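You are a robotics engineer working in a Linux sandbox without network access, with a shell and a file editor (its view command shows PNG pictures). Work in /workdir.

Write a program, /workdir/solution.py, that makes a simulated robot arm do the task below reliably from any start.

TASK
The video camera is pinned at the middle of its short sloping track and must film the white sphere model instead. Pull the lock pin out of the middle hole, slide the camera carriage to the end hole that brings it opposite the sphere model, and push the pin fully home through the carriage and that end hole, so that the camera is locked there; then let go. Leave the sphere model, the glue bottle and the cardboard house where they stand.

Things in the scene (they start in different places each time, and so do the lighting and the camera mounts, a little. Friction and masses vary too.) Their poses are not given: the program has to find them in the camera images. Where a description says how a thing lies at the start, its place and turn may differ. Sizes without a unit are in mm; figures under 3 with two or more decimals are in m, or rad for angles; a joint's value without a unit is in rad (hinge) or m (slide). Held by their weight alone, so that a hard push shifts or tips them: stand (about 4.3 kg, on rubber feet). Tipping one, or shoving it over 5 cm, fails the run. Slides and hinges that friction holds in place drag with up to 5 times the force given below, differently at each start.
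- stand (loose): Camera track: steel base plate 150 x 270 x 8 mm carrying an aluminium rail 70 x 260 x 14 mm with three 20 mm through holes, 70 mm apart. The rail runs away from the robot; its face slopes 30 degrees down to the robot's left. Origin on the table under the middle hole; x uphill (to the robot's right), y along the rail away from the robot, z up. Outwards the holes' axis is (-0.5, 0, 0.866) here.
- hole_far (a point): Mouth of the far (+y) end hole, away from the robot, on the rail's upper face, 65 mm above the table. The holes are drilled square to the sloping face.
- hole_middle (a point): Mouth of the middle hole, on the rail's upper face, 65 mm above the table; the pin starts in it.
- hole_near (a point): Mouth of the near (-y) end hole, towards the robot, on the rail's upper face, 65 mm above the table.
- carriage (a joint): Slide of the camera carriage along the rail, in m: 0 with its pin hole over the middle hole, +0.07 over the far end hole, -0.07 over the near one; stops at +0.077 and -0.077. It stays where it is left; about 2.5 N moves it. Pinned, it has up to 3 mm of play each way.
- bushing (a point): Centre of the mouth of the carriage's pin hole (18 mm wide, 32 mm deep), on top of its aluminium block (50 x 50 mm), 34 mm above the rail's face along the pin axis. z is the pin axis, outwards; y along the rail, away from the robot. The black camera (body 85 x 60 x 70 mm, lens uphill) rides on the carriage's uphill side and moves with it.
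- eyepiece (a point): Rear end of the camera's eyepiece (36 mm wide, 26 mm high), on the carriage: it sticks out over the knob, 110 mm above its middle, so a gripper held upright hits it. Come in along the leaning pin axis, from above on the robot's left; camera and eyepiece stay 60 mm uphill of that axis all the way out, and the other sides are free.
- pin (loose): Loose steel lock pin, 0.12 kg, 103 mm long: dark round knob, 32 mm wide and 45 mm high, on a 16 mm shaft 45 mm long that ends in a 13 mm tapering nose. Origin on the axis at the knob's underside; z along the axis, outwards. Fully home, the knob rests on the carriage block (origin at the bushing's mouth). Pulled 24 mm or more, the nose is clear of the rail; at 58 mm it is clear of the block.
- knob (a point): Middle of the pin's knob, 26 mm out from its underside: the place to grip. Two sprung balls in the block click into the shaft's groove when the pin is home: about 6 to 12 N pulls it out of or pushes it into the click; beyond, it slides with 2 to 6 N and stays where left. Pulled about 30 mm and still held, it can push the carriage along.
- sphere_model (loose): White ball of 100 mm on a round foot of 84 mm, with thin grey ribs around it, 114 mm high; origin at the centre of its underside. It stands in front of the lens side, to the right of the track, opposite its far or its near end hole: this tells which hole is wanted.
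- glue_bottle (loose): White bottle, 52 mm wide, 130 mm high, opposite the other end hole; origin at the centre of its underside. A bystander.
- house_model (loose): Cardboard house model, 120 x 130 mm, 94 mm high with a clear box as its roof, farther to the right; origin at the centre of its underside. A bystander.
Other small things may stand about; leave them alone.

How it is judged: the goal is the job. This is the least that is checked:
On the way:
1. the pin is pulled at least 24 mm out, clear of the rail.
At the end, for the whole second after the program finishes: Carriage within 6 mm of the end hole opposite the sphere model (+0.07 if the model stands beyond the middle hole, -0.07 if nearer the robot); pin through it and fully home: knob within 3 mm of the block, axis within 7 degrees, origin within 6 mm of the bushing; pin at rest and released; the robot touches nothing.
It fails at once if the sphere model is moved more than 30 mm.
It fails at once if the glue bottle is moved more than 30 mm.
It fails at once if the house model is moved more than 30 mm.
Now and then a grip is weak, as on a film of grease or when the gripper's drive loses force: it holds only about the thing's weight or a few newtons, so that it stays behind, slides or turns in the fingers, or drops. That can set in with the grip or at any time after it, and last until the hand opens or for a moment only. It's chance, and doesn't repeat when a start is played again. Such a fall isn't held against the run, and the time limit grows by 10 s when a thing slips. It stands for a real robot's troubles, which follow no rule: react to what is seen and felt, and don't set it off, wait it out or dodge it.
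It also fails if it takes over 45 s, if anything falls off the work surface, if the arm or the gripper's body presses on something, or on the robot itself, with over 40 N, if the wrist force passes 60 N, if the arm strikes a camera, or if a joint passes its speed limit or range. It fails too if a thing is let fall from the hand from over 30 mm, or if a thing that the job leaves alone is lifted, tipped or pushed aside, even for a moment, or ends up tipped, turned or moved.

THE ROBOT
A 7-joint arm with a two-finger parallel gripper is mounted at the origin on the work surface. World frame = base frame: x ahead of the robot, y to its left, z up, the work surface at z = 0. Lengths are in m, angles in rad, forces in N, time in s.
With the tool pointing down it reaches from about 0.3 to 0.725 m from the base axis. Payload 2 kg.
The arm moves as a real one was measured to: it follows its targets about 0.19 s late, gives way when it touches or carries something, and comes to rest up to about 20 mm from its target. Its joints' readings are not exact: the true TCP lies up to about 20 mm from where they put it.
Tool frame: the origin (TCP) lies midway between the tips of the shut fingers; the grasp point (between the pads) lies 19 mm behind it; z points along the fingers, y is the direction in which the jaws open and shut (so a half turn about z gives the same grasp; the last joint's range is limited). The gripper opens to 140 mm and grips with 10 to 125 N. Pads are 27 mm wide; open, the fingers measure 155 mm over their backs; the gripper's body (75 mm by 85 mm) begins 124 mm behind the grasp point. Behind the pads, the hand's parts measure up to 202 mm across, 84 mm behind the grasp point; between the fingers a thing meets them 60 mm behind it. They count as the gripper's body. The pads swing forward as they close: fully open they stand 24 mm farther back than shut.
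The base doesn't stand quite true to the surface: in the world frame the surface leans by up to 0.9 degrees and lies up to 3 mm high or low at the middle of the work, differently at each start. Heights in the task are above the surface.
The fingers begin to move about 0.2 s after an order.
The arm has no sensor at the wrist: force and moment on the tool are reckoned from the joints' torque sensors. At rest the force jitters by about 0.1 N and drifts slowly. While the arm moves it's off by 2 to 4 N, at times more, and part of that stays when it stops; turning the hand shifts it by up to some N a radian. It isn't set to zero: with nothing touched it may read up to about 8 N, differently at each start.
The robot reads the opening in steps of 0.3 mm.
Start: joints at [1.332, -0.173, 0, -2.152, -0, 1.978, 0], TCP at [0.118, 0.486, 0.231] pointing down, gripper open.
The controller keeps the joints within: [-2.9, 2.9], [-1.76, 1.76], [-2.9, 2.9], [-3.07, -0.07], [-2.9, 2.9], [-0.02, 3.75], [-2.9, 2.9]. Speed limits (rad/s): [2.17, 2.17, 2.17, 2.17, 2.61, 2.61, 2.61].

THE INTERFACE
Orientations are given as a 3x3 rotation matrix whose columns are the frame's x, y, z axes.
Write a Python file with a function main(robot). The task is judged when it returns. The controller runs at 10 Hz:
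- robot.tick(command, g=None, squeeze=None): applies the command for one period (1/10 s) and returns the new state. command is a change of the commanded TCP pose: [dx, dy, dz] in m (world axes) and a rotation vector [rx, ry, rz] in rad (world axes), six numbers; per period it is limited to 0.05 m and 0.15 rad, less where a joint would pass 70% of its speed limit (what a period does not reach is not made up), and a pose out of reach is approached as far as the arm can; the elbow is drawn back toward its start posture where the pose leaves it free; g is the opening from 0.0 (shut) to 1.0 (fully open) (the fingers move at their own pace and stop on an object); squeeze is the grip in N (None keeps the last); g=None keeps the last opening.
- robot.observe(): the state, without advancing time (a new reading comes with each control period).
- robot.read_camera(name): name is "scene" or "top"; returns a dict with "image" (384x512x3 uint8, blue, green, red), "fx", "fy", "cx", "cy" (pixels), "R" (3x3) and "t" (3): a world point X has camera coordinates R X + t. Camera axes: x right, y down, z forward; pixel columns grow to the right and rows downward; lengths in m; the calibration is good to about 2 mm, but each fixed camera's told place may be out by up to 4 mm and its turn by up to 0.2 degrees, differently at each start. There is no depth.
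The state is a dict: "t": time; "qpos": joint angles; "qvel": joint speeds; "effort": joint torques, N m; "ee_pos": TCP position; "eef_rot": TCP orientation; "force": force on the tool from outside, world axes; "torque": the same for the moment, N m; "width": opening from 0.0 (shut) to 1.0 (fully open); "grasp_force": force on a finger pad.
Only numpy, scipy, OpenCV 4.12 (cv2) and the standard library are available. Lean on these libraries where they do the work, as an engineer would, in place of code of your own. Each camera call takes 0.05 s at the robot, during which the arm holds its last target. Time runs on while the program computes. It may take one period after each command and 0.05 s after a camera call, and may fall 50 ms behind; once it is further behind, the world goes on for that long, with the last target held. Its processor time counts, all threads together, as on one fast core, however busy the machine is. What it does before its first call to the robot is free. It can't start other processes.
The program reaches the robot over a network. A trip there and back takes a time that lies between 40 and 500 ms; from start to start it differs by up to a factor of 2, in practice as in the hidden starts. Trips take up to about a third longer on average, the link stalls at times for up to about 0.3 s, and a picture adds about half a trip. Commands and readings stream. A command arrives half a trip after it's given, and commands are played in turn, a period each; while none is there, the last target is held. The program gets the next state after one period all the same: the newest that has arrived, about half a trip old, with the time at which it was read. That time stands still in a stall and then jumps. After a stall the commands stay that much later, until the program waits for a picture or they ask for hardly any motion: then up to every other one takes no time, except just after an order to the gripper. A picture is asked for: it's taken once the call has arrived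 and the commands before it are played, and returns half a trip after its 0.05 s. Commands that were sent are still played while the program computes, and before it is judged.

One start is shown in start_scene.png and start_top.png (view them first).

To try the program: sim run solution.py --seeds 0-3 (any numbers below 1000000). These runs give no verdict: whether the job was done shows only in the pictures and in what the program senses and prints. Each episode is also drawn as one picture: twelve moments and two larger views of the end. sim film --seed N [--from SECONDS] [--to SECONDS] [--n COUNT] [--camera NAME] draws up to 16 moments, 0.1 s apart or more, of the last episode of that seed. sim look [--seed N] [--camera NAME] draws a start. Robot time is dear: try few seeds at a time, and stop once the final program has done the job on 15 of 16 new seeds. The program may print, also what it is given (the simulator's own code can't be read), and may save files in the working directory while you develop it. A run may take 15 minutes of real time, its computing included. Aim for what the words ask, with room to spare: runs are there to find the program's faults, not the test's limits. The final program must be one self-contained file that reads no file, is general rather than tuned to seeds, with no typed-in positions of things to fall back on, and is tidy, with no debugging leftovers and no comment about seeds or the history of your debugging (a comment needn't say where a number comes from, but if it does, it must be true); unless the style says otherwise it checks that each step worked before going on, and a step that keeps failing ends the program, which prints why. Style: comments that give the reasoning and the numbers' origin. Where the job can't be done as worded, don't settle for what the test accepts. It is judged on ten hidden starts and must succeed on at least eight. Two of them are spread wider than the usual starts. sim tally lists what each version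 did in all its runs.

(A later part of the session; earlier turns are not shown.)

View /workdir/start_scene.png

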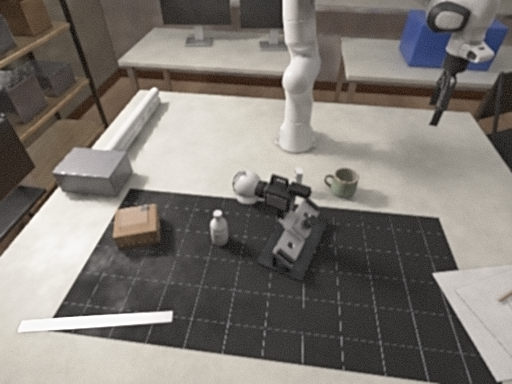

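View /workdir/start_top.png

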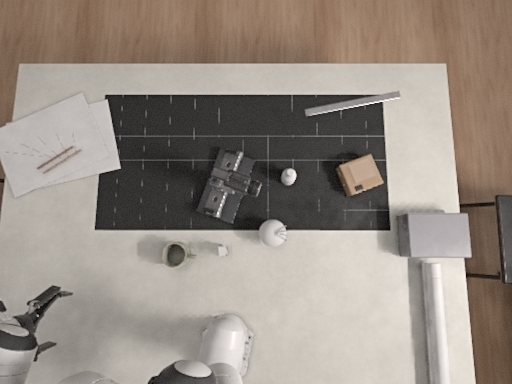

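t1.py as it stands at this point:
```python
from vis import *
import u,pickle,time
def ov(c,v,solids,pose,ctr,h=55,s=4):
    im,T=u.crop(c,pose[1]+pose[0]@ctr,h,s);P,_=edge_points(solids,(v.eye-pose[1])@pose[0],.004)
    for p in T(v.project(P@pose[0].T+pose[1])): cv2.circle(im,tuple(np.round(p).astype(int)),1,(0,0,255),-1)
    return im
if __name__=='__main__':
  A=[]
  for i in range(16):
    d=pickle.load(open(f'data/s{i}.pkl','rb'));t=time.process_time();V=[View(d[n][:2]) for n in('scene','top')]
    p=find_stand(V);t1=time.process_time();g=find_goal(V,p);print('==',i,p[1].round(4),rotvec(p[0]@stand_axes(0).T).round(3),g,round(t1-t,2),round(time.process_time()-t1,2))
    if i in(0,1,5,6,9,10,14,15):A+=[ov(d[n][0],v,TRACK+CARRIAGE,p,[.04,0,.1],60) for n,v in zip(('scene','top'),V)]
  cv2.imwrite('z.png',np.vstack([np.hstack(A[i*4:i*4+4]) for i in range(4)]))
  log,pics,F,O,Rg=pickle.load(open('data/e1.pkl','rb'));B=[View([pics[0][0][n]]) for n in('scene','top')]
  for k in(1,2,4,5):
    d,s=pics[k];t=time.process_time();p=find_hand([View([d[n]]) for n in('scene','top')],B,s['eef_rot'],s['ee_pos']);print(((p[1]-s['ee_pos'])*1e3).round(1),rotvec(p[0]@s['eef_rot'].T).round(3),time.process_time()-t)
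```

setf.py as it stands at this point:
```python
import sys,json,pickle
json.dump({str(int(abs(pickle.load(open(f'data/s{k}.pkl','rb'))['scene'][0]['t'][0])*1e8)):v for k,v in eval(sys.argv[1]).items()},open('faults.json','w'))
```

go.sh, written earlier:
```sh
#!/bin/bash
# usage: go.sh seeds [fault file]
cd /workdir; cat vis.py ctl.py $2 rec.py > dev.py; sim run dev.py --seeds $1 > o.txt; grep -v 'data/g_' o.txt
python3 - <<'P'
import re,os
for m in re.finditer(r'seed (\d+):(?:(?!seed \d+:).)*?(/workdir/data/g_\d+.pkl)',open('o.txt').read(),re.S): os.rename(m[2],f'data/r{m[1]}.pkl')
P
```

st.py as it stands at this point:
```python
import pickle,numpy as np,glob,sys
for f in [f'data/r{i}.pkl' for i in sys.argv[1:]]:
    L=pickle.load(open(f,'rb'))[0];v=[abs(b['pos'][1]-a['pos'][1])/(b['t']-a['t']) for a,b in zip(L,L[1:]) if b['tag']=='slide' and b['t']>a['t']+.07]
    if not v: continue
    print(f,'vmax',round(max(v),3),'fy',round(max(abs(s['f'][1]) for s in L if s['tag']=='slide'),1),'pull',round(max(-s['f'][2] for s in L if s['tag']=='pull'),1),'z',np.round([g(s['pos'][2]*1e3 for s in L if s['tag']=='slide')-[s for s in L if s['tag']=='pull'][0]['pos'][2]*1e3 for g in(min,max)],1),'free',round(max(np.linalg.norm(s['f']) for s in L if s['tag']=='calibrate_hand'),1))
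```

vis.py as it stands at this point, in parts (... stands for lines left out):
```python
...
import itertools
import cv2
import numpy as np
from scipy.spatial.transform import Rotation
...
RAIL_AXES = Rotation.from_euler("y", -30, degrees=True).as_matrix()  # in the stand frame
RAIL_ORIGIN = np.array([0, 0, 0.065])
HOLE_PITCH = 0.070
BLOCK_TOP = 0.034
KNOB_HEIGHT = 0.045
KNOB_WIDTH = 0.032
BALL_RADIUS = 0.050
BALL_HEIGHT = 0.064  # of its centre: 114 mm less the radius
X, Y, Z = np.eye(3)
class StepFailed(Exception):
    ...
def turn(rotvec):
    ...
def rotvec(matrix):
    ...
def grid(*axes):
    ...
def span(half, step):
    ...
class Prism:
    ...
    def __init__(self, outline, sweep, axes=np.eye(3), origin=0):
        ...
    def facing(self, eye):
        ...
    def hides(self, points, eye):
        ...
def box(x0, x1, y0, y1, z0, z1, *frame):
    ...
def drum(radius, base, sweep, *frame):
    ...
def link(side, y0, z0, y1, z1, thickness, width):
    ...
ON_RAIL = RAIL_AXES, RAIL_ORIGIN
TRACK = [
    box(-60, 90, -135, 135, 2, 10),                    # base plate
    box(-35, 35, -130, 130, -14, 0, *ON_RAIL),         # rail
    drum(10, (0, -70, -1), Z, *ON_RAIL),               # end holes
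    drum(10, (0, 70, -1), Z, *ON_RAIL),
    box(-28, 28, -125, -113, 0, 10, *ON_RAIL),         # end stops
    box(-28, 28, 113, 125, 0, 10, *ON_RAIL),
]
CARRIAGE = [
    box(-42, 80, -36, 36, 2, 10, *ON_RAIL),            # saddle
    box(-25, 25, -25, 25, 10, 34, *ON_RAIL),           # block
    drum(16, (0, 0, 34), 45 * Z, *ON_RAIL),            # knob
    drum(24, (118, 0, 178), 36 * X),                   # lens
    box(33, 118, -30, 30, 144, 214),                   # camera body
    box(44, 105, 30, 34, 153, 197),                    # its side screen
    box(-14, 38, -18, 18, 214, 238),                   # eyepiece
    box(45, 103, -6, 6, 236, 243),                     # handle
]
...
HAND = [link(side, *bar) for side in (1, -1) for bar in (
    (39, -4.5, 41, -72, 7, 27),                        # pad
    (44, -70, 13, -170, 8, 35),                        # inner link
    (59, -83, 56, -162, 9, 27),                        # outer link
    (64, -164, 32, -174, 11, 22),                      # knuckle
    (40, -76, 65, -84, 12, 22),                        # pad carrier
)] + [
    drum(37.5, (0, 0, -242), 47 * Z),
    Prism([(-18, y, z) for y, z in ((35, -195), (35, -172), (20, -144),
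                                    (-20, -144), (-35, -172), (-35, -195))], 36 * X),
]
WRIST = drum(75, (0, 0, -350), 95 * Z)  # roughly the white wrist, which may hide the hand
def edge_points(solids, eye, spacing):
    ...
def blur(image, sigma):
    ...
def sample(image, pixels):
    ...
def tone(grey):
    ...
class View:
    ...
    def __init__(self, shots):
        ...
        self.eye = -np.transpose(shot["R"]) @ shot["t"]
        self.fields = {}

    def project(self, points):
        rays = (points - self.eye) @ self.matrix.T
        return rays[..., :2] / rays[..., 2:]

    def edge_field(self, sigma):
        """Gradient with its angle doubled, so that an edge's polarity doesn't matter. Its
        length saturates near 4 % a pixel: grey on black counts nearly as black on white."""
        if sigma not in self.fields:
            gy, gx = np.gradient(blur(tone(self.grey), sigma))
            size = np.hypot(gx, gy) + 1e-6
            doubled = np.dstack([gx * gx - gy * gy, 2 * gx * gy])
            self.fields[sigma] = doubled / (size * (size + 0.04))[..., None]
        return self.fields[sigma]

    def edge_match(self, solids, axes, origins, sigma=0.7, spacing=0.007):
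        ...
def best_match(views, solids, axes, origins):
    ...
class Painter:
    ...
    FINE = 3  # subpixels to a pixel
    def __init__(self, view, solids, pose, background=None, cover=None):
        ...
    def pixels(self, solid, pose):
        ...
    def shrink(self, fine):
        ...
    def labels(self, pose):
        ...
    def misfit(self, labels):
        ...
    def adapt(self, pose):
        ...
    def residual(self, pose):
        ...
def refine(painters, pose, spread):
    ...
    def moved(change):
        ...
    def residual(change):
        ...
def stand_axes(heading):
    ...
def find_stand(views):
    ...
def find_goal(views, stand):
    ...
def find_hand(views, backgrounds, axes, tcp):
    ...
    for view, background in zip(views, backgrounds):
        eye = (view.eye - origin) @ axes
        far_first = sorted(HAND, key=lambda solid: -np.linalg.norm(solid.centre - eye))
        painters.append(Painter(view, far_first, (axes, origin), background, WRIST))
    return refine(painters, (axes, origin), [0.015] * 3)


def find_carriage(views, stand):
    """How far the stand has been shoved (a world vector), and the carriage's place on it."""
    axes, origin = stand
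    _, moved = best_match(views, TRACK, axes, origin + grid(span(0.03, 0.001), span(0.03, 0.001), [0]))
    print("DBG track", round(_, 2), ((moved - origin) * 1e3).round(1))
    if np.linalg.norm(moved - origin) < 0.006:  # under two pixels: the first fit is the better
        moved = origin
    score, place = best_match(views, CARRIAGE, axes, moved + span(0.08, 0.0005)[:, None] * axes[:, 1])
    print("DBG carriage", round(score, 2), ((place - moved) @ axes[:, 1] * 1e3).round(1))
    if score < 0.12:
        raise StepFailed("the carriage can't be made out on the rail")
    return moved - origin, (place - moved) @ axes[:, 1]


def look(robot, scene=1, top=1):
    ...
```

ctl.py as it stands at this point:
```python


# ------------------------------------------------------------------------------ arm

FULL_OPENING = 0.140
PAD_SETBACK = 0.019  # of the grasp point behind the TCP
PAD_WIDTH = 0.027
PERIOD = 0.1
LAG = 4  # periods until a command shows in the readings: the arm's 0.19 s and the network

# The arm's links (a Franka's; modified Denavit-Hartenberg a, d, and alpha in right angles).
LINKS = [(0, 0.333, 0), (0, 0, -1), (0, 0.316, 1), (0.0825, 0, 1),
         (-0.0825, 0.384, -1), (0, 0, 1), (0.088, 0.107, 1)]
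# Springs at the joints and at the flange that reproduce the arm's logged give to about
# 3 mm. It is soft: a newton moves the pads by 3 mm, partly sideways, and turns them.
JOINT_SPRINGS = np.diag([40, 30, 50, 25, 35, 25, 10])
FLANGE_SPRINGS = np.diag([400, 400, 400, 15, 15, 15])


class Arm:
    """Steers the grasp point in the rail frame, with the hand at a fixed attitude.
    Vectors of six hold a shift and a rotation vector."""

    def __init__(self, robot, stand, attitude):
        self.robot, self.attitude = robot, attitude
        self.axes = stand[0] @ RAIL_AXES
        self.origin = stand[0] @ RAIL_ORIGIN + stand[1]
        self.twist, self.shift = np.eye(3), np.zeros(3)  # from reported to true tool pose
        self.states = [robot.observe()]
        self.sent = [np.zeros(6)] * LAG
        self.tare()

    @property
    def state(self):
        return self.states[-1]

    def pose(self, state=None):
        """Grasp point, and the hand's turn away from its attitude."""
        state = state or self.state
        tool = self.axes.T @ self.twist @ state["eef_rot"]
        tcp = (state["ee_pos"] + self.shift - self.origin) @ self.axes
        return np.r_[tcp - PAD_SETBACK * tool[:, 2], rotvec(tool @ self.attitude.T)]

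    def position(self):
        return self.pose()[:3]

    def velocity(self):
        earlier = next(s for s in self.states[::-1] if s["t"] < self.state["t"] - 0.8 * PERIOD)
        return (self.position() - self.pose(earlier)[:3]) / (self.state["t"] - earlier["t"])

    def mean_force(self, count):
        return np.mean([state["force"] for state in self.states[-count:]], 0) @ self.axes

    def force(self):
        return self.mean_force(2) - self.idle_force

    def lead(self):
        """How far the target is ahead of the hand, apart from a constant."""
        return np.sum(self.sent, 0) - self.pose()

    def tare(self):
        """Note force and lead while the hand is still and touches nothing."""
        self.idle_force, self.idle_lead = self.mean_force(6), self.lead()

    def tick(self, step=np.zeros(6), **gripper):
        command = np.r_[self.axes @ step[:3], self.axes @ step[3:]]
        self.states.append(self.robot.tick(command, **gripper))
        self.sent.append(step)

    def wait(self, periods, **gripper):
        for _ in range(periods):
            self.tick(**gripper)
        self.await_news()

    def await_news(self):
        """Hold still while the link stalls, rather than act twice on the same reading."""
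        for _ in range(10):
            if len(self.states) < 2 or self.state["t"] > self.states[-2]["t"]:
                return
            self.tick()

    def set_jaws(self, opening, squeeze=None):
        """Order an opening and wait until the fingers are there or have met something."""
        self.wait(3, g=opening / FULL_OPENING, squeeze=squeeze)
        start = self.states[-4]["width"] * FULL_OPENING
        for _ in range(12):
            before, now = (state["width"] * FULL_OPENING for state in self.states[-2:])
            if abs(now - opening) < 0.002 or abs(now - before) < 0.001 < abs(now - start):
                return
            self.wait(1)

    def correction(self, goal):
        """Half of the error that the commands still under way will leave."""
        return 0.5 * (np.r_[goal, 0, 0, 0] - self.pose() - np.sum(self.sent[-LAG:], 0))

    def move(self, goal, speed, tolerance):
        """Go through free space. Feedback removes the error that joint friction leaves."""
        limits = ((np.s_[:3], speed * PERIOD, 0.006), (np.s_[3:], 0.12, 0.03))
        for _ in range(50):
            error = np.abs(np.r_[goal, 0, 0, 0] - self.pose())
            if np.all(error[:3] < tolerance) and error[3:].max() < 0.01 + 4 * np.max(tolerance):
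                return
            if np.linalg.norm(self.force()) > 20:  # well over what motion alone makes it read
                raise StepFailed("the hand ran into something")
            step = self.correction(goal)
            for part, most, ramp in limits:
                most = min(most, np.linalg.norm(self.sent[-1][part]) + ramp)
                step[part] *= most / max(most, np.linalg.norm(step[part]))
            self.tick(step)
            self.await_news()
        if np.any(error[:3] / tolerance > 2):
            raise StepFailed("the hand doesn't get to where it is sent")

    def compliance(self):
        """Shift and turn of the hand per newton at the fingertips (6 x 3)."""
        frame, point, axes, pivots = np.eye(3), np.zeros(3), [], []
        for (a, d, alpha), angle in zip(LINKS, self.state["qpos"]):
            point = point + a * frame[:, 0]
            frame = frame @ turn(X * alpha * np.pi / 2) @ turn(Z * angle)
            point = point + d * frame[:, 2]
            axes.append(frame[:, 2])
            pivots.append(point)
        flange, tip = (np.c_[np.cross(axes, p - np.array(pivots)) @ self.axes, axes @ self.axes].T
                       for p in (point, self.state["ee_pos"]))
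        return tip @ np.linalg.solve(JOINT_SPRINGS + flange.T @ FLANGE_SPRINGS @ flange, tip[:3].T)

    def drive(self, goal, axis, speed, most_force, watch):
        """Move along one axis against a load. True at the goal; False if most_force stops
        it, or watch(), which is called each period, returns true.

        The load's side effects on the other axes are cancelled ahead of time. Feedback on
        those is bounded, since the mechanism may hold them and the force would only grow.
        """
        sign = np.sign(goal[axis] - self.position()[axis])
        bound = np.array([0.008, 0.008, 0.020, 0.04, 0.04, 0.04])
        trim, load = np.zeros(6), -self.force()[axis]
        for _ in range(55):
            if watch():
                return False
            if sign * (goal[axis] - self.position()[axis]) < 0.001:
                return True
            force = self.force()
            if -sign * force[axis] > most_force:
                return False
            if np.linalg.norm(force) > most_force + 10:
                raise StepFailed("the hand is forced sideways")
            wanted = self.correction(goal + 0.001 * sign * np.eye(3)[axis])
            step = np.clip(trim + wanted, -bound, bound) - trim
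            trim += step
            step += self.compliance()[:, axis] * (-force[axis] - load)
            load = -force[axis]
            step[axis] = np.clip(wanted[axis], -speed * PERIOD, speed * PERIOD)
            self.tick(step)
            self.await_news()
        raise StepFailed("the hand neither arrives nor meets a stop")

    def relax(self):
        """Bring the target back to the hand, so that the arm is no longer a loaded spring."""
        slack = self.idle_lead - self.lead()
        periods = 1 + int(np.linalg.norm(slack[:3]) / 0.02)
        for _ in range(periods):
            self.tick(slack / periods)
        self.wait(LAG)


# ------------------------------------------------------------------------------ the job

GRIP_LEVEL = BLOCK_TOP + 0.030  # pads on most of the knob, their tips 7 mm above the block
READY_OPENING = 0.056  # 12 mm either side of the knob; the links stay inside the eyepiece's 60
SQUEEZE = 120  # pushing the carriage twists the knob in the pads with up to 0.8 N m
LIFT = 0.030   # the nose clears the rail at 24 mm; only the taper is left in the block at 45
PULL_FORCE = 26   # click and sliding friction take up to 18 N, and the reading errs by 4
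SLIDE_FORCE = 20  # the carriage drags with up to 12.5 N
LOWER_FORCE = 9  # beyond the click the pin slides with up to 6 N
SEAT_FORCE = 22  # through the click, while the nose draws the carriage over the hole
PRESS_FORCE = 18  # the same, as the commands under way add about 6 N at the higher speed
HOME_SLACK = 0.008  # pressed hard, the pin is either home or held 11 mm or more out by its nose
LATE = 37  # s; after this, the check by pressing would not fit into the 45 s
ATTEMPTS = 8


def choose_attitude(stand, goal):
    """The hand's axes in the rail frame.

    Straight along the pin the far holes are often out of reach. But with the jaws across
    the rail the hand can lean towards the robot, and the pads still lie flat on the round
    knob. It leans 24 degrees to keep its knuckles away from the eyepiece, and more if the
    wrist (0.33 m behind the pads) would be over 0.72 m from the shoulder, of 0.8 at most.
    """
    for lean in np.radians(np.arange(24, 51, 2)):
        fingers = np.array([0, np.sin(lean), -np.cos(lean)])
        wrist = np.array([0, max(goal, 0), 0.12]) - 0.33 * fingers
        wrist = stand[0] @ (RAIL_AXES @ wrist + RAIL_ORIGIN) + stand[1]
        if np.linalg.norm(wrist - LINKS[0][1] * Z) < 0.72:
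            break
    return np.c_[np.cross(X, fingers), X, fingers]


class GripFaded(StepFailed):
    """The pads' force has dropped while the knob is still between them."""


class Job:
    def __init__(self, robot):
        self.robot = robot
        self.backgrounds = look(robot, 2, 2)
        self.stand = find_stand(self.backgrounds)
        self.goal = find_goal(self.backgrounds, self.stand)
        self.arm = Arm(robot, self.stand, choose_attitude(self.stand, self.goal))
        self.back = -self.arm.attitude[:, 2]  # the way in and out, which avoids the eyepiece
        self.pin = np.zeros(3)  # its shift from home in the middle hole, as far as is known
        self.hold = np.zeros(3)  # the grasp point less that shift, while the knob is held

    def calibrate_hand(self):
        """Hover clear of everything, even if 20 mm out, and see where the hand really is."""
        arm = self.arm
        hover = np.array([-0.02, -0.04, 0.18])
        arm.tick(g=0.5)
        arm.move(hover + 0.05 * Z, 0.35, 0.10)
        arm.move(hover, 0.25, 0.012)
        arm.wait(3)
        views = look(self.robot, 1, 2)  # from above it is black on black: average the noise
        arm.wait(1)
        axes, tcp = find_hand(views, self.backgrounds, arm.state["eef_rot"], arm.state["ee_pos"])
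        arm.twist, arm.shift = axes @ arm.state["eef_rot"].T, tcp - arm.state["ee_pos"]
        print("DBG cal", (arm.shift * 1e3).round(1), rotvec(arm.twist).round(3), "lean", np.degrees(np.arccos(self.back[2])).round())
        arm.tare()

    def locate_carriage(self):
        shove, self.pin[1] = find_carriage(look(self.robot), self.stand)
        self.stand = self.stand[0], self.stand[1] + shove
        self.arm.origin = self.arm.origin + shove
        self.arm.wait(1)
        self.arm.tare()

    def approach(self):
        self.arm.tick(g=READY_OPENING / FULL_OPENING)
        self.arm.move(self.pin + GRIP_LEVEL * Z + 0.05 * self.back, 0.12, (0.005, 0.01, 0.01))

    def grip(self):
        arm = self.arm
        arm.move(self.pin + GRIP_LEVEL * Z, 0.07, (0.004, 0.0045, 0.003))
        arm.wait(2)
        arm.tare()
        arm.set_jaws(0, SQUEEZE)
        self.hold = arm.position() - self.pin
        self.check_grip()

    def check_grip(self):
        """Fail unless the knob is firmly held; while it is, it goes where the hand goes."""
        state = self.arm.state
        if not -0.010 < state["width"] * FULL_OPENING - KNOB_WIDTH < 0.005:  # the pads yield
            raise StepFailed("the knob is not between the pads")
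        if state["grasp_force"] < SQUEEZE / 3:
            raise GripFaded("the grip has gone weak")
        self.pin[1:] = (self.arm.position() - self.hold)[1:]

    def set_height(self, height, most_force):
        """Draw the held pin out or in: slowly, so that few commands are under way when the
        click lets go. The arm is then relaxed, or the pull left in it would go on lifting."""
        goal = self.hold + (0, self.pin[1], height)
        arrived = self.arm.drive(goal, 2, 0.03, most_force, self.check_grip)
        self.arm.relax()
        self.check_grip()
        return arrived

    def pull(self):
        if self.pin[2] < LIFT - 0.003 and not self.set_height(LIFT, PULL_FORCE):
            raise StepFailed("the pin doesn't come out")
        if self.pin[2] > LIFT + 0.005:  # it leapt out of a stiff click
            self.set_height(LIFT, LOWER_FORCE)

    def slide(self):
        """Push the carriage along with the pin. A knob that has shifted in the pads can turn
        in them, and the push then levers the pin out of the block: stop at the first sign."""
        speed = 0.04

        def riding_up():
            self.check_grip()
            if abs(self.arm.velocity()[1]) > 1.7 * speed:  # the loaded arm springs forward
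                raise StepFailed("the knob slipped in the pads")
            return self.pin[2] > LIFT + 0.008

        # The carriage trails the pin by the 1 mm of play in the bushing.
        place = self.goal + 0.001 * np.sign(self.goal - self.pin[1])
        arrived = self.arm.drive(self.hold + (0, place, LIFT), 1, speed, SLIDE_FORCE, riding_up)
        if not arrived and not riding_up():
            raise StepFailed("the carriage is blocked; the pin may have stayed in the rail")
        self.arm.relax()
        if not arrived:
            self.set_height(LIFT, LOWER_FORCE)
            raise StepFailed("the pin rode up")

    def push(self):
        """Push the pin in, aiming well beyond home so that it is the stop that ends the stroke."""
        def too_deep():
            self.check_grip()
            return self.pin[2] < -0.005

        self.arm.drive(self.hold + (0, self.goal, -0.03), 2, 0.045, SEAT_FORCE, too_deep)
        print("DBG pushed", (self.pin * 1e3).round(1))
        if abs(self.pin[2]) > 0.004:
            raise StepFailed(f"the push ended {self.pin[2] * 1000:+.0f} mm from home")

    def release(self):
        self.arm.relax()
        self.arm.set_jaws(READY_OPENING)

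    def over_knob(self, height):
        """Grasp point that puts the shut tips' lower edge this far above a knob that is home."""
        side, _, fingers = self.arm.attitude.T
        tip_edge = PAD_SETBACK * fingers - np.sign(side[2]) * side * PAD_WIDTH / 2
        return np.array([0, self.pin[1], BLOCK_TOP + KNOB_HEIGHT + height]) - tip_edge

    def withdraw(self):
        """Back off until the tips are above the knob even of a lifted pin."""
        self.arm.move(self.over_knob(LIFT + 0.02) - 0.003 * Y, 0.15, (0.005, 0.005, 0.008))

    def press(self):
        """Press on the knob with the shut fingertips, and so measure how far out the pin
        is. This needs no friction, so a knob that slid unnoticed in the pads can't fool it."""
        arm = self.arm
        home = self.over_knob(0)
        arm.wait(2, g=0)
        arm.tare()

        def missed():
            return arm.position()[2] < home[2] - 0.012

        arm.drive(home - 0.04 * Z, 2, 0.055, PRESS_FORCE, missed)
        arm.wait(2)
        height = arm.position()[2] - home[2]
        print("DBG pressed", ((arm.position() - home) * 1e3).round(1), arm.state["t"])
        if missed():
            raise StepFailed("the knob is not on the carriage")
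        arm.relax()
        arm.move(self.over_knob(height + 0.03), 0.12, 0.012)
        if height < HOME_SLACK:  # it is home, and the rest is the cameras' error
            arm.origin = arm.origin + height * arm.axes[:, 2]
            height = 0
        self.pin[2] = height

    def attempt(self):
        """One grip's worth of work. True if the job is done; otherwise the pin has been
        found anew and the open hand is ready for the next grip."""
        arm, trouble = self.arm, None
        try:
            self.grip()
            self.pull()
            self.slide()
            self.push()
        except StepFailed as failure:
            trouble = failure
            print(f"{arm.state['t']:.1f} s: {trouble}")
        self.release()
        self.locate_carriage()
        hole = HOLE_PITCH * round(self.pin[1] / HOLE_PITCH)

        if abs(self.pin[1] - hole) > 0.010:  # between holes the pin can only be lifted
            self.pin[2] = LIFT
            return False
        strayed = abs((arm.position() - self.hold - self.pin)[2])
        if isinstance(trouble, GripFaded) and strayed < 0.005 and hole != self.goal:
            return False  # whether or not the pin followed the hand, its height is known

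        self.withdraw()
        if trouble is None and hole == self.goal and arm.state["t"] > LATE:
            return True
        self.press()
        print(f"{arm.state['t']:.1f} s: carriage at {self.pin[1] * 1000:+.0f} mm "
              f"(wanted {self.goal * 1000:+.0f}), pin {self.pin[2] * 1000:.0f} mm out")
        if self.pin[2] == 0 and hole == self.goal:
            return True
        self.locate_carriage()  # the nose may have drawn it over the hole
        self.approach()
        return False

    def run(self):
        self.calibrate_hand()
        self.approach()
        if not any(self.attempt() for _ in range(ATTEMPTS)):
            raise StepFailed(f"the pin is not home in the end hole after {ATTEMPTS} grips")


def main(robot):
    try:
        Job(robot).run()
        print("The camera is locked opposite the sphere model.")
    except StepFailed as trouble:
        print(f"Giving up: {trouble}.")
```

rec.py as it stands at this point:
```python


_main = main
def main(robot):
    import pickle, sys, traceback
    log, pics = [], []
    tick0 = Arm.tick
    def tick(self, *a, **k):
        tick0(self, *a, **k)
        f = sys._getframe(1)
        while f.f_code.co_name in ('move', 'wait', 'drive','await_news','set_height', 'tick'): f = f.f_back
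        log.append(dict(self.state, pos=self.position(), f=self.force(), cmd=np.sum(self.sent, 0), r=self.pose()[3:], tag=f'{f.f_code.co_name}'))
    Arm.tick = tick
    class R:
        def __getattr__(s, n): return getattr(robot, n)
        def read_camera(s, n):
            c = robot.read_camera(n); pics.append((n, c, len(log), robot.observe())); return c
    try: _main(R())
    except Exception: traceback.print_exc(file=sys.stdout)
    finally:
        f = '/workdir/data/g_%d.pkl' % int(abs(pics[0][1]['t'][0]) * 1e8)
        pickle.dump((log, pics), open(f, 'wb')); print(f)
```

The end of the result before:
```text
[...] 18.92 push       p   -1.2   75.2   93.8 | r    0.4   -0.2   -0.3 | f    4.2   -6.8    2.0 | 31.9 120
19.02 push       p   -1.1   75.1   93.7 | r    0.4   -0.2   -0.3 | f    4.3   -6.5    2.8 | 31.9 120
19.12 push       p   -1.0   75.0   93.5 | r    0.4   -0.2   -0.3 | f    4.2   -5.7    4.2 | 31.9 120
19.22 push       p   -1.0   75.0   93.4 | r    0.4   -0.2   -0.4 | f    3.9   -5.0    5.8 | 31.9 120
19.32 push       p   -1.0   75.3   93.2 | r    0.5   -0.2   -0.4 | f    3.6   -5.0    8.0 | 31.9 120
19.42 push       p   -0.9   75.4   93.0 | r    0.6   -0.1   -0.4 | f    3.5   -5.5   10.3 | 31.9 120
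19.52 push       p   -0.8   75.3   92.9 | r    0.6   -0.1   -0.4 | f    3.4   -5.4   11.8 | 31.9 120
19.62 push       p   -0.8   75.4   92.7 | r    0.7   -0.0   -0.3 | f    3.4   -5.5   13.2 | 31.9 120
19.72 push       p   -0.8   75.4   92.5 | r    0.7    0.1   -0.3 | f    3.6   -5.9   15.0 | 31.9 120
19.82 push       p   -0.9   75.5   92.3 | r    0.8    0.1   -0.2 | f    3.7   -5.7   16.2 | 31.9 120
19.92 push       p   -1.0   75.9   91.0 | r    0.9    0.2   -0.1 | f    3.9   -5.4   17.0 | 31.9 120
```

```bash
cd /workdir; cat > t4.py <<'E'
from t1 import *
import vis,builtins
vis.print=lambda *a:None
def edge(V,st,S,sig=.7):
    c=span(.08,.0005);sc=np.mean([v.edge_match(S,st[0],st[1]+c[:,None]*st[0][:,1],sig) for v in V],0);k=sc.argmax()
    c2=c[k]+span(.008,.00025);s2=np.mean([v.edge_match(S,st[0],st[1]+c2[:,None]*st[0][:,1],sig,.004) for v in V],0)
    return c2[s2.argmax()],sc[k],sc[abs(c-c[k])>.012].max()
def paint(V,st,c):
    p=(st[0],st[1]+c*st[0][:,1]);P=[Painter(v,CARRIAGE,p) for v in V];cs=c+span(.005,.0005);e=[]
    for x in cs:
        p=(st[0],st[1]+x*st[0][:,1]);t=0
        for q in P:q.adapt(p);t+=np.sum(q.residual(p)**2)
        e.append(t)
    return cs[np.argmin(e)]
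for i in (1,2,4,5,6,7,9,10,15):
    log,pics=pickle.load(open(f'data/r{i}.pkl','rb'));B=[View([p[1] for p in pics[:2]]),View([p[1] for p in pics[2:4]])];st=find_stand(B)
    Vs=[B,[View([pics[4][1]]),View([pics[5][1]])]]+[[View([pics[k][1]]),View([pics[k+1][1]])] for k in range(7,len(pics)-1,2)]
    E=np.array([edge(V,st,CARRIAGE) for V in Vs]);print(i,'edge ',(E[:,0]*1e3).round(1),E[:,1].min().round(2),(E[:,2]/E[:,1]).max().round(2))
    E2=np.array([edge(V,st,CARRIAGE[3:]) for V in Vs]);print(i,'cam  ',(E2[:,0]*1e3).round(1),E2[:,1].min().round(2),(E2[:,2]/E2[:,1]).max().round(2))
    t=time.process_time();print(i,'paint',np.round([paint(V,st,c)*1e3 for V,c in zip(Vs,E[:,0])],1),round((time.process_time()-t)/len(Vs),2))
E
OPENBLAS_NUM_THREADS=1 python3 t4.py
```

```text
1 edge  [  0.    0.3 -67.5 -67.5] 0.21 0.62
1 cam   [  0.   -0.3 -67.2 -67.2] 0.21 0.78
1 paint [ -1.   -0.7 -66.  -66. ] 0.05
2 edge  [-2.5 -1.5 71.2 71.5] 0.19 0.45
2 cam   [-4.8 -4.8 72.8 72. ] 0.18 0.64
2 paint [-0.  -0.  70.8 70. ] 0.06
4 edge  [-1.8 -2.8 71.5 72. ] 0.2 0.53
4 cam   [-6.  -6.  72.  72.5] 0.2 0.66
4 paint [ 0.2  0.2 71.  72.5] 0.06
5 edge  [-0.3 -0.3 68.7 69.2] 0.25 0.55
5 cam   [-0.3  0.  70.  70. ] 0.28 0.73
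5 paint [-0.3 -0.3 69.2 69.7] 0.06
6 edge  [ -0.8   0.3 -44.2 -43.  -66.5] 0.21 0.72
6 cam   [ -5.3  -5.  -45.5 -44.5 -69.8] 0.25 0.67
6 paint [ -0.3   1.3 -43.8 -43.5 -66. ] 0.06
7 edge  [-3.8 -3.8 45.2 45.2 69.5 69.5] 0.19 0.62
7 cam   [-6.5 -6.5 40.  38.3 67.5 67.5] 0.2 0.65
7 paint [-1.3 -1.3 40.2 40.7 65.5 66. ] 0.06
9 edge  [ -1.   -1.  -58.  -58.  -62.5 -63. ] 0.16 0.58
9 cam   [ -2.8  -1.5 -58.2 -58.2 -62.5 -64.2] 0.15 0.85
9 paint [  4.    4.  -57.  -59.5 -65.  -66.5] 0.05
10 edge  [ -2.8  -3.3 -70.8 -70.8] 0.23 0.47
10 cam   [ -5.3  -5.3 -72.  -71.5] 0.29 0.41
10 paint [  1.2  -0.3 -66.2 -68.2] 0.05
15 edge  [-1. -1. 68. 68.] 0.23 0.39
15 cam   [-1.  -1.  68.  68.2] 0.26 0.46
15 paint [-0.5 -0.5 69.5 69.5] 0.06
```

```bash
cd /workdir; cat > t5.py <<'E'
from t1 import *
import vis
vis.print=lambda *a:None
def track(V,B,st,feat,ks=(0,1)):
    c=span(.08,.0005);tot=0
    for k in ks:
        v,b=V[k],B[k];P,_=edge_points(CARRIAGE[:2]+CARRIAGE[3:],(v.eye-st[1])@st[0],.008);P=P@st[0].T+st[1];o=grid(span(1,1),span(1,1))
        g=lambda v,c:sample(feat(v),(v.project(P+c[:,None,None]*st[0][:,1])[:,:,None]+o).reshape(len(c),-1,2)).reshape(len(c),-1)
        a=g(b,np.zeros(1))[0];n=g(v,c);tot=tot+n@a/np.linalg.norm(n,axis=1)/np.linalg.norm(a)/len(ks)
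    k=tot.argmax();return c[k]*1e3,tot[k],tot[abs(c-c[k])>.012].max()
def hp(v):
    t=tone(v.grey);return np.tanh((blur(t,.6)-blur(t,1.8))/.1)
for i in (1,2,4,5,6,7,9,10,15):
    log,pics=pickle.load(open(f'data/r{i}.pkl','rb'));B=[View([p[1] for p in pics[:2]]),View([p[1] for p in pics[2:4]])];st=find_stand(B)
    Vs=[[View([pics[4][1]]),View([pics[5][1]])]]+[[View([pics[k][1]]),View([pics[k+1][1]])] for k in range(7,len(pics)-1,2)]
    for n,f in(('ef',lambda v:v.edge_field(.7)),('hp',hp)):
        E=np.array([track(V,B,st,f) for V in Vs]);print(i,n,E[:,0].round(1),E[:,1].min().round(2),E[:,2].max().round(2),*[np.round([track(V,B,st,f,(k,))[0] for V in Vs],1) for k in(0,1)])
E
OPENBLAS_NUM_THREADS=1 python3 t5.py
```

```text
1 ef [  0.  -68.  -67.5] 0.6 0.21 [  0. -69. -69.] [  0.  -67.5 -67.5]
1 hp [  0. -68. -68.] 0.75 0.18 [  0.  -68.5 -68.5] [  0. -68. -68.]
2 ef [ 0.  70.5 71.5] 0.5 0.19 [ 0. 71. 72.] [ 0.  70.  70.5]
2 hp [ 0.  71.5 72. ] 0.54 0.18 [ 0. 73. 74.] [ 0.  70.5 70.5]
4 ef [ 0. 72. 72.] 0.53 0.22 [ 0. 71. 71.] [ 0. 73. 73.]
4 hp [ 0.  71.5 72. ] 0.61 0.22 [ 0.  71.5 72. ] [ 0.  71.5 71.5]
5 ef [ 0. 68. 68.] 0.59 0.27 [ 0.  68.5 68.5] [ 0.  67.5 68. ]
5 hp [ 0. 69. 69.] 0.66 0.26 [ 0.  69.  69.5] [ 0.  68.5 68.5]
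6 ef [  0.  -42.5 -42.  -66. ] 0.63 0.2 [  0.  -42.5 -42.5 -66. ] [  0.  -42.5 -42.  -66. ]
6 hp [  0.  -42.5 -42.5 -66.5] 0.68 0.23 [  0.  -42.5 -42.  -67. ] [  0.  -42.5 -42.5 -66. ]
7 ef [ 0.  46.  46.  73.5 73.5] 0.53 0.17 [ 0.  46.5 46.  73.  73. ] [ 0.  46.  46.  73.5 73.5]
7 hp [ 0.  46.  46.  72.5 72.5] 0.62 0.16 [ 0.  46.5 46.5 72.5 72.5] [ 0.  46.  46.  72.5 72.5]
9 ef [  0.  -56.5 -56.5 -62.  -62.5] 0.57 0.2 [  0.  -56.5 -56.5 -62.  -62.5] [  0.  -56.5 -56.5 -62.  -62. ]
9 hp [  0.  -57.  -56.5 -62.  -63. ] 0.61 0.17 [  0.  -57.5 -57.  -62.  -62.5] [  0.  -56.5 -56.5 -62.5 -63. ]
10 ef [  0.  -67.5 -67.5] 0.65 0.14 [  0.  -68.  -67.5] [  0.  -67.5 -67.5]
10 hp [  0. -68. -68.] 0.72 0.16 [  0.  -68.  -68.5] [  0. -68. -68.]
15 ef [ 0.  69.  68.5] 0.57 0.29 [ 0. 69. 69.] [ 0. 69. 68.]
15 hp [ 0.  69.5 69.5] 0.65 0.27 [ 0.  69.5 69.5] [ 0.  70.  69.5]
```

```bash
cd /workdir; cat > ed.py <<'E'
s=open('vis.py').read()
a=s.index('def find_carriage');b=s.index('def look(')
s=s[:a]+'''def follow(views, firsts, points, shifts):
    """The trial shift that best carries the detail around these points from the first
    views to the present ones. Small errors of the model don't matter here."""
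    around = grid(span(1, 1), span(1, 1))
    scores = 0
    for view, first in zip(views, firsts):
        pixels = view.project(points + shifts[:, None])[:, :, None] + around
        now = sample(view.detail(), pixels.reshape(len(shifts), -1, 2))
        then = sample(first.detail(), first.project(points)[:, None] + around).ravel()
        scores = scores + now @ then / np.linalg.norm(now, axis=1) / np.linalg.norm(then)
    print("DBG follow", (scores.max() / 2).round(2), (shifts[scores.argmax()] * 1e3).round(1))
    if scores.max() / len(views) < 0.3:  # wrong shifts correlate by up to about this
        raise StepFailed("the stand no longer looks as it did at the start")
    return shifts[scores.argmax()]


def find_carriage(views, firsts, stand):
    """How far the stand has been shoved (a world vector), and the carriage's place on it."""
    axes, origin = stand
    eye = (views[1].eye - origin) @ axes
    track, carriage = (edge_points(solids, eye, 0.008)[0] @ axes.T + origin
                       for solids in (TRACK, CARRIAGE))
    shove = follow(views, firsts, track, grid(span(0.024, 0.002), span(0.024, 0.002), [0]))
    shift = follow(views, firsts, carriage, shove + span(0.08, 0.0005)[:, None] * axes[:, 1])
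    print("DBG carriage", ((shift - shove) @ axes[:, 1] * 1e3).round(1))
    return shove, (shift - shove) @ axes[:, 1]


'''+s[b:]
s=s.replace('''    def edge_field(self''','''    def detail(self):
        """The fine detail alone, with strong contrasts capped so that they don't dominate."""
        tones = tone(self.grey)
        return np.tanh((blur(tones, 0.6) - blur(tones, 1.8)) / 0.1)

    def edge_field(self''')
open('vis.py','w').write(s)

s=open('ctl.py').read()
def rep(a,b):
    global s
    assert a in s,a
    s=s.replace(a,b)
rep("trim, load = np.zeros(6), 0.0","trim, load = np.zeros(6), -self.force()[axis]")
rep("for _ in range(70):","for _ in range(55):")
rep('''            wanted = self.correction(goal + 0.001 * sign * np.eye(3)[axis])''','''            # Aiming 2 mm beyond avoids a long creep against friction.
            wanted = self.correction(goal + 0.002 * sign * np.eye(3)[axis])''')
rep('''    def mean_force(self''','''    def velocity(self):
        earlier = next(s for s in self.states[::-1] if s["t"] < self.state["t"] - 0.8 * PERIOD)
        return (self.position() - self.pose(earlier)[:3]) / (self.state["t"] - earlier["t"])

    def mean_force(self''')
rep('''if error[:3].max() < tolerance and error[3:].max() < 0.01 + 4 * tolerance:''','''if np.all(error[:3] < tolerance) and error[3:].max() < 0.01 + 4 * np.max(tolerance):''')
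rep("if error[:3].max() > 2 * tolerance:","if np.any(error[:3] / tolerance > 2):")
rep("LIFT = 0.031","LIFT = 0.029");rep("ATTEMPTS = 4\n","LATE = 39  # s; after this, the check by pressing would not fit into the 45 s\nATTEMPTS = 8\n")
rep("SEAT_FORCE = 22\n","LOWER_FORCE = 9  # beyond the click the pin slides with up to 6 N\nSEAT_FORCE = 22  # through the click, while the nose draws the carriage over the hole\nPRESS_FORCE = 18  # the same, as the commands under way add about 6 N at the higher speed\n")
rep("self.backgrounds","self.firsts")
rep("        self.pin = np.zeros(3)","        self.shove = np.zeros(3)  # of the stand since the first pictures\n        self.pin = np.zeros(3)")
a=s.index('    def locate_carriage(self):');b=s.index('def main(robot)')
s=s[:a]+'''    def locate_carriage(self):
        """The carriage's place, by sight. The rail frame follows the stand if that has moved."""
        shove, place = find_carriage(look(self.robot), self.firsts, self.stand)
        self.arm.origin = self.arm.origin + shove - self.shove
        self.shove = shove
        return place

    def approach(self):
        self.arm.tick(g=READY_OPENING / FULL_OPENING)
        self.arm.move(self.pin + GRIP_LEVEL * Z + 0.05 * self.back, 0.12, (0.005, 0.01, 0.01))

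    def grip(self):
        arm = self.arm
        arm.move(self.pin + GRIP_LEVEL * Z, 0.07, (0.004, 0.0045, 0.003))
        arm.wait(2)
        arm.tare()
        arm.set_jaws(0, SQUEEZE)
        self.hold = arm.position() - self.pin
        self.check_grip()

    def check_grip(self):
        """Fail unless the knob is firmly held; while it is, it goes where the hand goes."""
        state = self.arm.state
        if not -0.010 < state["width"] * FULL_OPENING - KNOB_WIDTH < 0.005:  # the pads yield
            raise StepFailed("the knob is not between the pads")
        if state["grasp_force"] < SQUEEZE / 3:
            raise GripFaded("the grip has gone weak")
        self.pin[1:] = (self.arm.position() - self.hold)[1:]

    def set_height(self, height, most_force):
        """Draw the held pin out or in: slowly, so that few commands are under way when the
        click lets go. The arm is then relaxed, or the pull left in it would go on lifting."""
        goal = self.hold + (0, self.pin[1], height)
        arrived = self.arm.drive(goal, 2, 0.03, most_force, self.check_grip)
        self.arm.relax()
        self.check_grip()
        return arrived

    def pull(self):
        if self.pin[2] < LIFT - 0.003 and not self.set_height(LIFT, PULL_FORCE):
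            raise StepFailed("the pin doesn't come out")
        if self.pin[2] > LIFT + 0.007:  # it leapt out of a stiff click
            self.set_height(LIFT + 0.003, LOWER_FORCE)

    def slide_by(self, distance):
        """Push the carriage along with the pin. A knob that has shifted in the pads can turn
        in them, and the push then levers the pin out of the block: stop at the first sign."""
        speed = 0.04

        def riding_up():
            self.check_grip()
            if abs(self.arm.velocity()[1]) > 1.7 * speed:  # the loaded arm springs forward
                raise StepFailed("the knob slipped in the pads")
            return self.pin[2] > LIFT + 0.009

        goal = self.hold + (0, self.pin[1] + distance, LIFT + 0.001)
        if self.arm.drive(goal, 1, speed, SLIDE_FORCE, riding_up):
            return
        if not riding_up():
            raise StepFailed("the carriage is blocked; the pin may have stayed in the rail")
        self.arm.relax()
        self.set_height(LIFT, LOWER_FORCE)
        raise StepFailed("the pin rode up")

    def slide(self):
        """Bring the carriage over the hole, to within the 3 mm that the pin has play for.
        A pin that leans in the bushing makes it trail the hand, so sight has the last word."""
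        remaining = self.goal - self.pin[1]
        for _ in range(3):
            self.slide_by(remaining)
            self.arm.wait(1)
            place = self.locate_carriage()
            self.arm.wait(1)
            self.hold[1] = self.arm.position()[1] - place
            self.check_grip()
            remaining = self.goal - place
            if abs(remaining) < 0.0033:
                self.arm.relax()
                return
            if abs(remaining) > 0.012:
                break
        raise StepFailed("the carriage doesn't keep up with the hand")

    def push(self):
        """Push the pin in, aiming well beyond home so that it is the stop that ends the stroke."""
        def too_deep():
            self.check_grip()
            return self.pin[2] < -0.005

        self.arm.drive(self.arm.position() - 0.06 * Z, 2, 0.045, SEAT_FORCE, too_deep)
        print("DBG pushed", (self.pin * 1e3).round(1))
        if abs(self.pin[2]) > 0.004:
            raise StepFailed(f"the push ended {self.pin[2] * 1000:+.0f} mm from home")

    def release(self):
        self.arm.relax()
        self.arm.set_jaws(READY_OPENING)

    def over_knob(self, height):
        """Grasp point that puts the shut tips' lower edge this far above a knob that is home."""
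        side, _, fingers = self.arm.attitude.T
        tip_edge = PAD_SETBACK * fingers - np.sign(side[2]) * side * PAD_WIDTH / 2
        return np.array([0, self.pin[1], BLOCK_TOP + KNOB_HEIGHT + height]) - tip_edge

    def withdraw(self):
        """Back off until the tips are above the knob even of a lifted pin."""
        self.arm.move(self.over_knob(LIFT + 0.022), 0.15, (0.005, 0.005, 0.008))

    def press(self):
        """Press on the knob with the shut fingertips, and so measure how far out the pin
        is. This needs no friction, so a knob that slid unnoticed in the pads can't fool it."""
        arm = self.arm
        home = self.over_knob(0)
        arm.wait(2, g=0)
        arm.tare()

        def missed():
            return arm.position()[2] < home[2] - 0.012

        arm.drive(home - 0.04 * Z, 2, 0.055, PRESS_FORCE, missed)
        arm.wait(2)
        height = arm.position()[2] - home[2]
        print("DBG pressed", ((arm.position() - home) * 1e3).round(1), arm.state["t"])
        if missed():
            raise StepFailed("the knob is not on the carriage")
        arm.relax()
        arm.move(self.over_knob(height + 0.03), 0.12, 0.012)
        if height < HOME_SLACK:  # it is home, and the rest is the cameras' error
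            arm.origin = arm.origin + height * arm.axes[:, 2]
            height = 0
        self.pin[2] = height

    def attempt(self):
        """One grip's worth of work. True if the job is done; otherwise the pin has been
        found anew and the open hand is ready for the next grip."""
        arm, trouble = self.arm, None
        try:
            self.grip()
            self.pull()
            self.slide()
            self.push()
        except StepFailed as failure:
            trouble = failure
            print(f"{arm.state['t']:.1f} s: {trouble}")
        self.release()
        self.pin[1] = self.locate_carriage()
        hole = HOLE_PITCH * round(self.pin[1] / HOLE_PITCH)

        if abs(self.pin[1] - hole) > 0.015:  # between holes the pin can only be lifted
            self.pin[2] = np.clip(self.pin[2], RAIL_CLEAR, LIFT)
            return False
        strayed = abs((arm.position() - self.hold - self.pin)[2])
        if isinstance(trouble, GripFaded) and strayed < 0.005 and hole != self.goal:
            return False  # whether or not the pin followed the hand, its height is known

        self.withdraw()
        if trouble is None and hole == self.goal and arm.state["t"] > LATE:
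            return True
        self.press()
        print(f"{arm.state['t']:.1f} s: carriage at {self.pin[1] * 1000:+.0f} mm "
              f"(wanted {self.goal * 1000:+.0f}), pin {self.pin[2] * 1000:.0f} mm out")
        if self.pin[2] == 0 and hole == self.goal:
            return True
        self.pin[1] = self.locate_carriage()  # the nose may have drawn it over the hole
        self.approach()
        return False

    def run(self):
        self.calibrate_hand()
        self.approach()
        if not any(self.attempt() for _ in range(ATTEMPTS)):
            raise StepFailed(f"the pin is not home in the end hole after {ATTEMPTS} grips")


'''+s[b:]
rep("LIFT = 0.029","RAIL_CLEAR = 0.024\nLIFT = 0.029")
rep('''        return np.sum(self.sent, 0) - self.pose()''','''        return np.sum(self.sent, 0) - self.pose() - np.r_[self.origin @ self.axes, 0, 0, 0]''')
open('ctl.py','w').write(s)
s=open('rec.py').read();s=s.replace("'carry'","'set_height','slide_by'");open('rec.py','w').write(s)
s=open('fault.py').read();s=s.replace("31.7","32.1");open('fault.py','w').write(s)
E
python3 ed.py && python3 setf.py "{4:('pull',11,5,0),6:('slide',12,4,0),7:('slide',20,99,0),9:('pull',1,99,0)}" && bash go.sh 4,6,7,9 fault.py | grep -v -e ball -e 'DBG stand' -e 'DBG hand'
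```

```text
seed 4: ran (26.91 s, 1.38 s of it while the program computed)
  peaks (forces smoothed over 0.04 s; joint_speed as a share of its limit): {'wrist_N': 27.27, 'joint_speed': 0.37}
  printed:
    FAULT ['pull', 11, 5, 0]
    DBG cal [-10.3   4.7  -8.4] [-0.001  0.026  0.02 ] lean 24.0
    DBG follow 0.49 [0. 0. 0.]
    DBG follow 0.5 [ 59.9 -27.8  -0.1]
    DBG carriage 66.0
    DBG follow 0.5 [0. 0. 0.]
    DBG follow 0.5 [ 63.9 -29.7  -0.1]
    DBG carriage 70.5
    DBG pushed [ 0.  70.3  6. ]
    18.9 s: the push ended +6 mm from home
    DBG follow 0.46 [0. 0. 0.]
    DBG follow 0.59 [ 67.1 -31.2  -0.1]
    DBG carriage 74.0
    DBG pressed [-2.5  2.   2.9] 24.2167
    25.5 s: carriage at +74 mm (wanted +70), pin 0 mm out
    The camera is locked opposite the sphere model.
seed 6: ran (42.74 s, 1.4 s of it while the program computed)
  peaks (forces smoothed over 0.04 s; joint_speed as a share of its limit): {'wrist_N': 29.69, 'joint_speed': 0.39}
  printed:
    FAULT ['slide', 12, 4, 0]
    DBG cal [ -9.9   3.8 -12.7] [-0.001 -0.001  0.007] lean 24.0
    13.7 s: the knob slipped in the pads
    DBG follow 0.8 [0. 0. 0.]
    DBG follow 0.75 [-4.3  1.2  0. ]
    DBG carriage -4.5
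    DBG pressed [ 1.5  6.6 -1.2] 19.0917
    20.6 s: carriage at -5 mm (wanted -70), pin 0 mm out
    DBG follow 0.88 [0. 0. 0.]
    DBG follow 0.9 [-2.9  0.8  0. ]
    DBG carriage -3.0
    DBG follow 0.61 [0. 0. 0.]
    DBG follow 0.66 [-66.7  17.7   0.3]
    DBG carriage -69.0
    DBG pushed [  0.  -65.3  -0.9]
    DBG follow 0.58 [0. 0. 0.]
    DBG follow 0.64 [-67.2  17.8   0.3]
    DBG carriage -69.5
    DBG pressed [ 2.8 -0.1  1.2] 39.8833
    41.3 s: carriage at -70 mm (wanted -70), pin 0 mm out
    The camera is locked opposite the sphere model.
seed 7: ran (34.74 s, 1.35 s of it while the program computed)
  peaks (forces smoothed over 0.04 s; joint_speed as a share of its limit): {'wrist_N': 28.43, 'joint_speed': 0.38}
  printed:
    FAULT ['slide', 20, 99, 0]
    DBG cal [-10.9   5.4 -11.1] [0.005 0.019 0.005] lean 24.0
    14.9 s: the knob slipped in the pads
    DBG follow 0.56 [0. 0. 0.]
    DBG follow 0.63 [ 43.3 -15.4   0.3]
    DBG carriage 46.0
    DBG follow 0.51 [0. 0. 0.]
    DBG follow 0.47 [ 62.2 -22.1   0.4]
    DBG carriage 66.0
    DBG follow 0.49 [0. 0. 0.]
    DBG follow 0.49 [ 67.4 -23.9   0.5]
    DBG carriage 71.5
    DBG pushed [ 0.  66.5  0.8]
    DBG follow 0.45 [0. 0. 0.]
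    DBG follow 0.61 [ 67.8 -24.1   0.5]
    DBG carriage 72.0
    DBG pressed [-2.8  0.9 -0.5] 32.0
    33.3 s: carriage at +72 mm (wanted +70), pin 0 mm out
    The camera is locked opposite the sphere model.
seed 9: ran (42.69 s, 1.47 s of it while the program computed)
  peaks (forces smoothed over 0.04 s; joint_speed as a share of its limit): {'wrist_N': 25.96, 'joint_speed': 0.4}
  printed:
    FAULT ['pull', 1, 99, 0]
    DBG cal [-15.7   4.5 -11.4] [ 0.021  0.056 -0.034] lean 24.0
    DBG follow 0.92 [0. 0. 0.]
    DBG follow 0.92 [0. 0. 0.]
    DBG carriage 0.0
    15.1 s: the carriage doesn't keep up with the hand
    DBG follow 0.91 [0. 0. 0.]
    DBG follow 0.92 [0. 0. 0.]
    DBG carriage 0.0
    DBG pressed [ 1.6  5.2 -6.4] 20.3917
    21.8 s: carriage at +0 mm (wanted -70), pin 0 mm out
    DBG follow 0.94 [0. 0. 0.]
    DBG follow 0.94 [0. 0. 0.]
    DBG carriage 0.0
    26.4 s: the grip has gone weak
    DBG follow 0.84 [0. 0. 0.]
    DBG follow 0.88 [0. 0. 0.]
    DBG carriage 0.0
    DBG follow 0.49 [0. 0. 0.]
    DBG follow 0.56 [-70.    1.1   0.2]
    DBG carriage -70.0
    DBG pushed [  0.  -67.1   3.3]
    DBG follow 0.51 [0. 0. 0.]
    DBG follow 0.62 [-69.5   1.    0.2]
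    DBG carriage -69.5
    The camera is locked opposite the sphere model.
seed 4 drawn, picture: /workdir/pics/film_38_4.png
seed 6 drawn, picture: /workdir/pics/film_38_6.png
seed 7 drawn, picture: /workdir/pics/film_38_7.png
seed 9 drawn, picture: /workdir/pics/film_38_9.png
4 run
```

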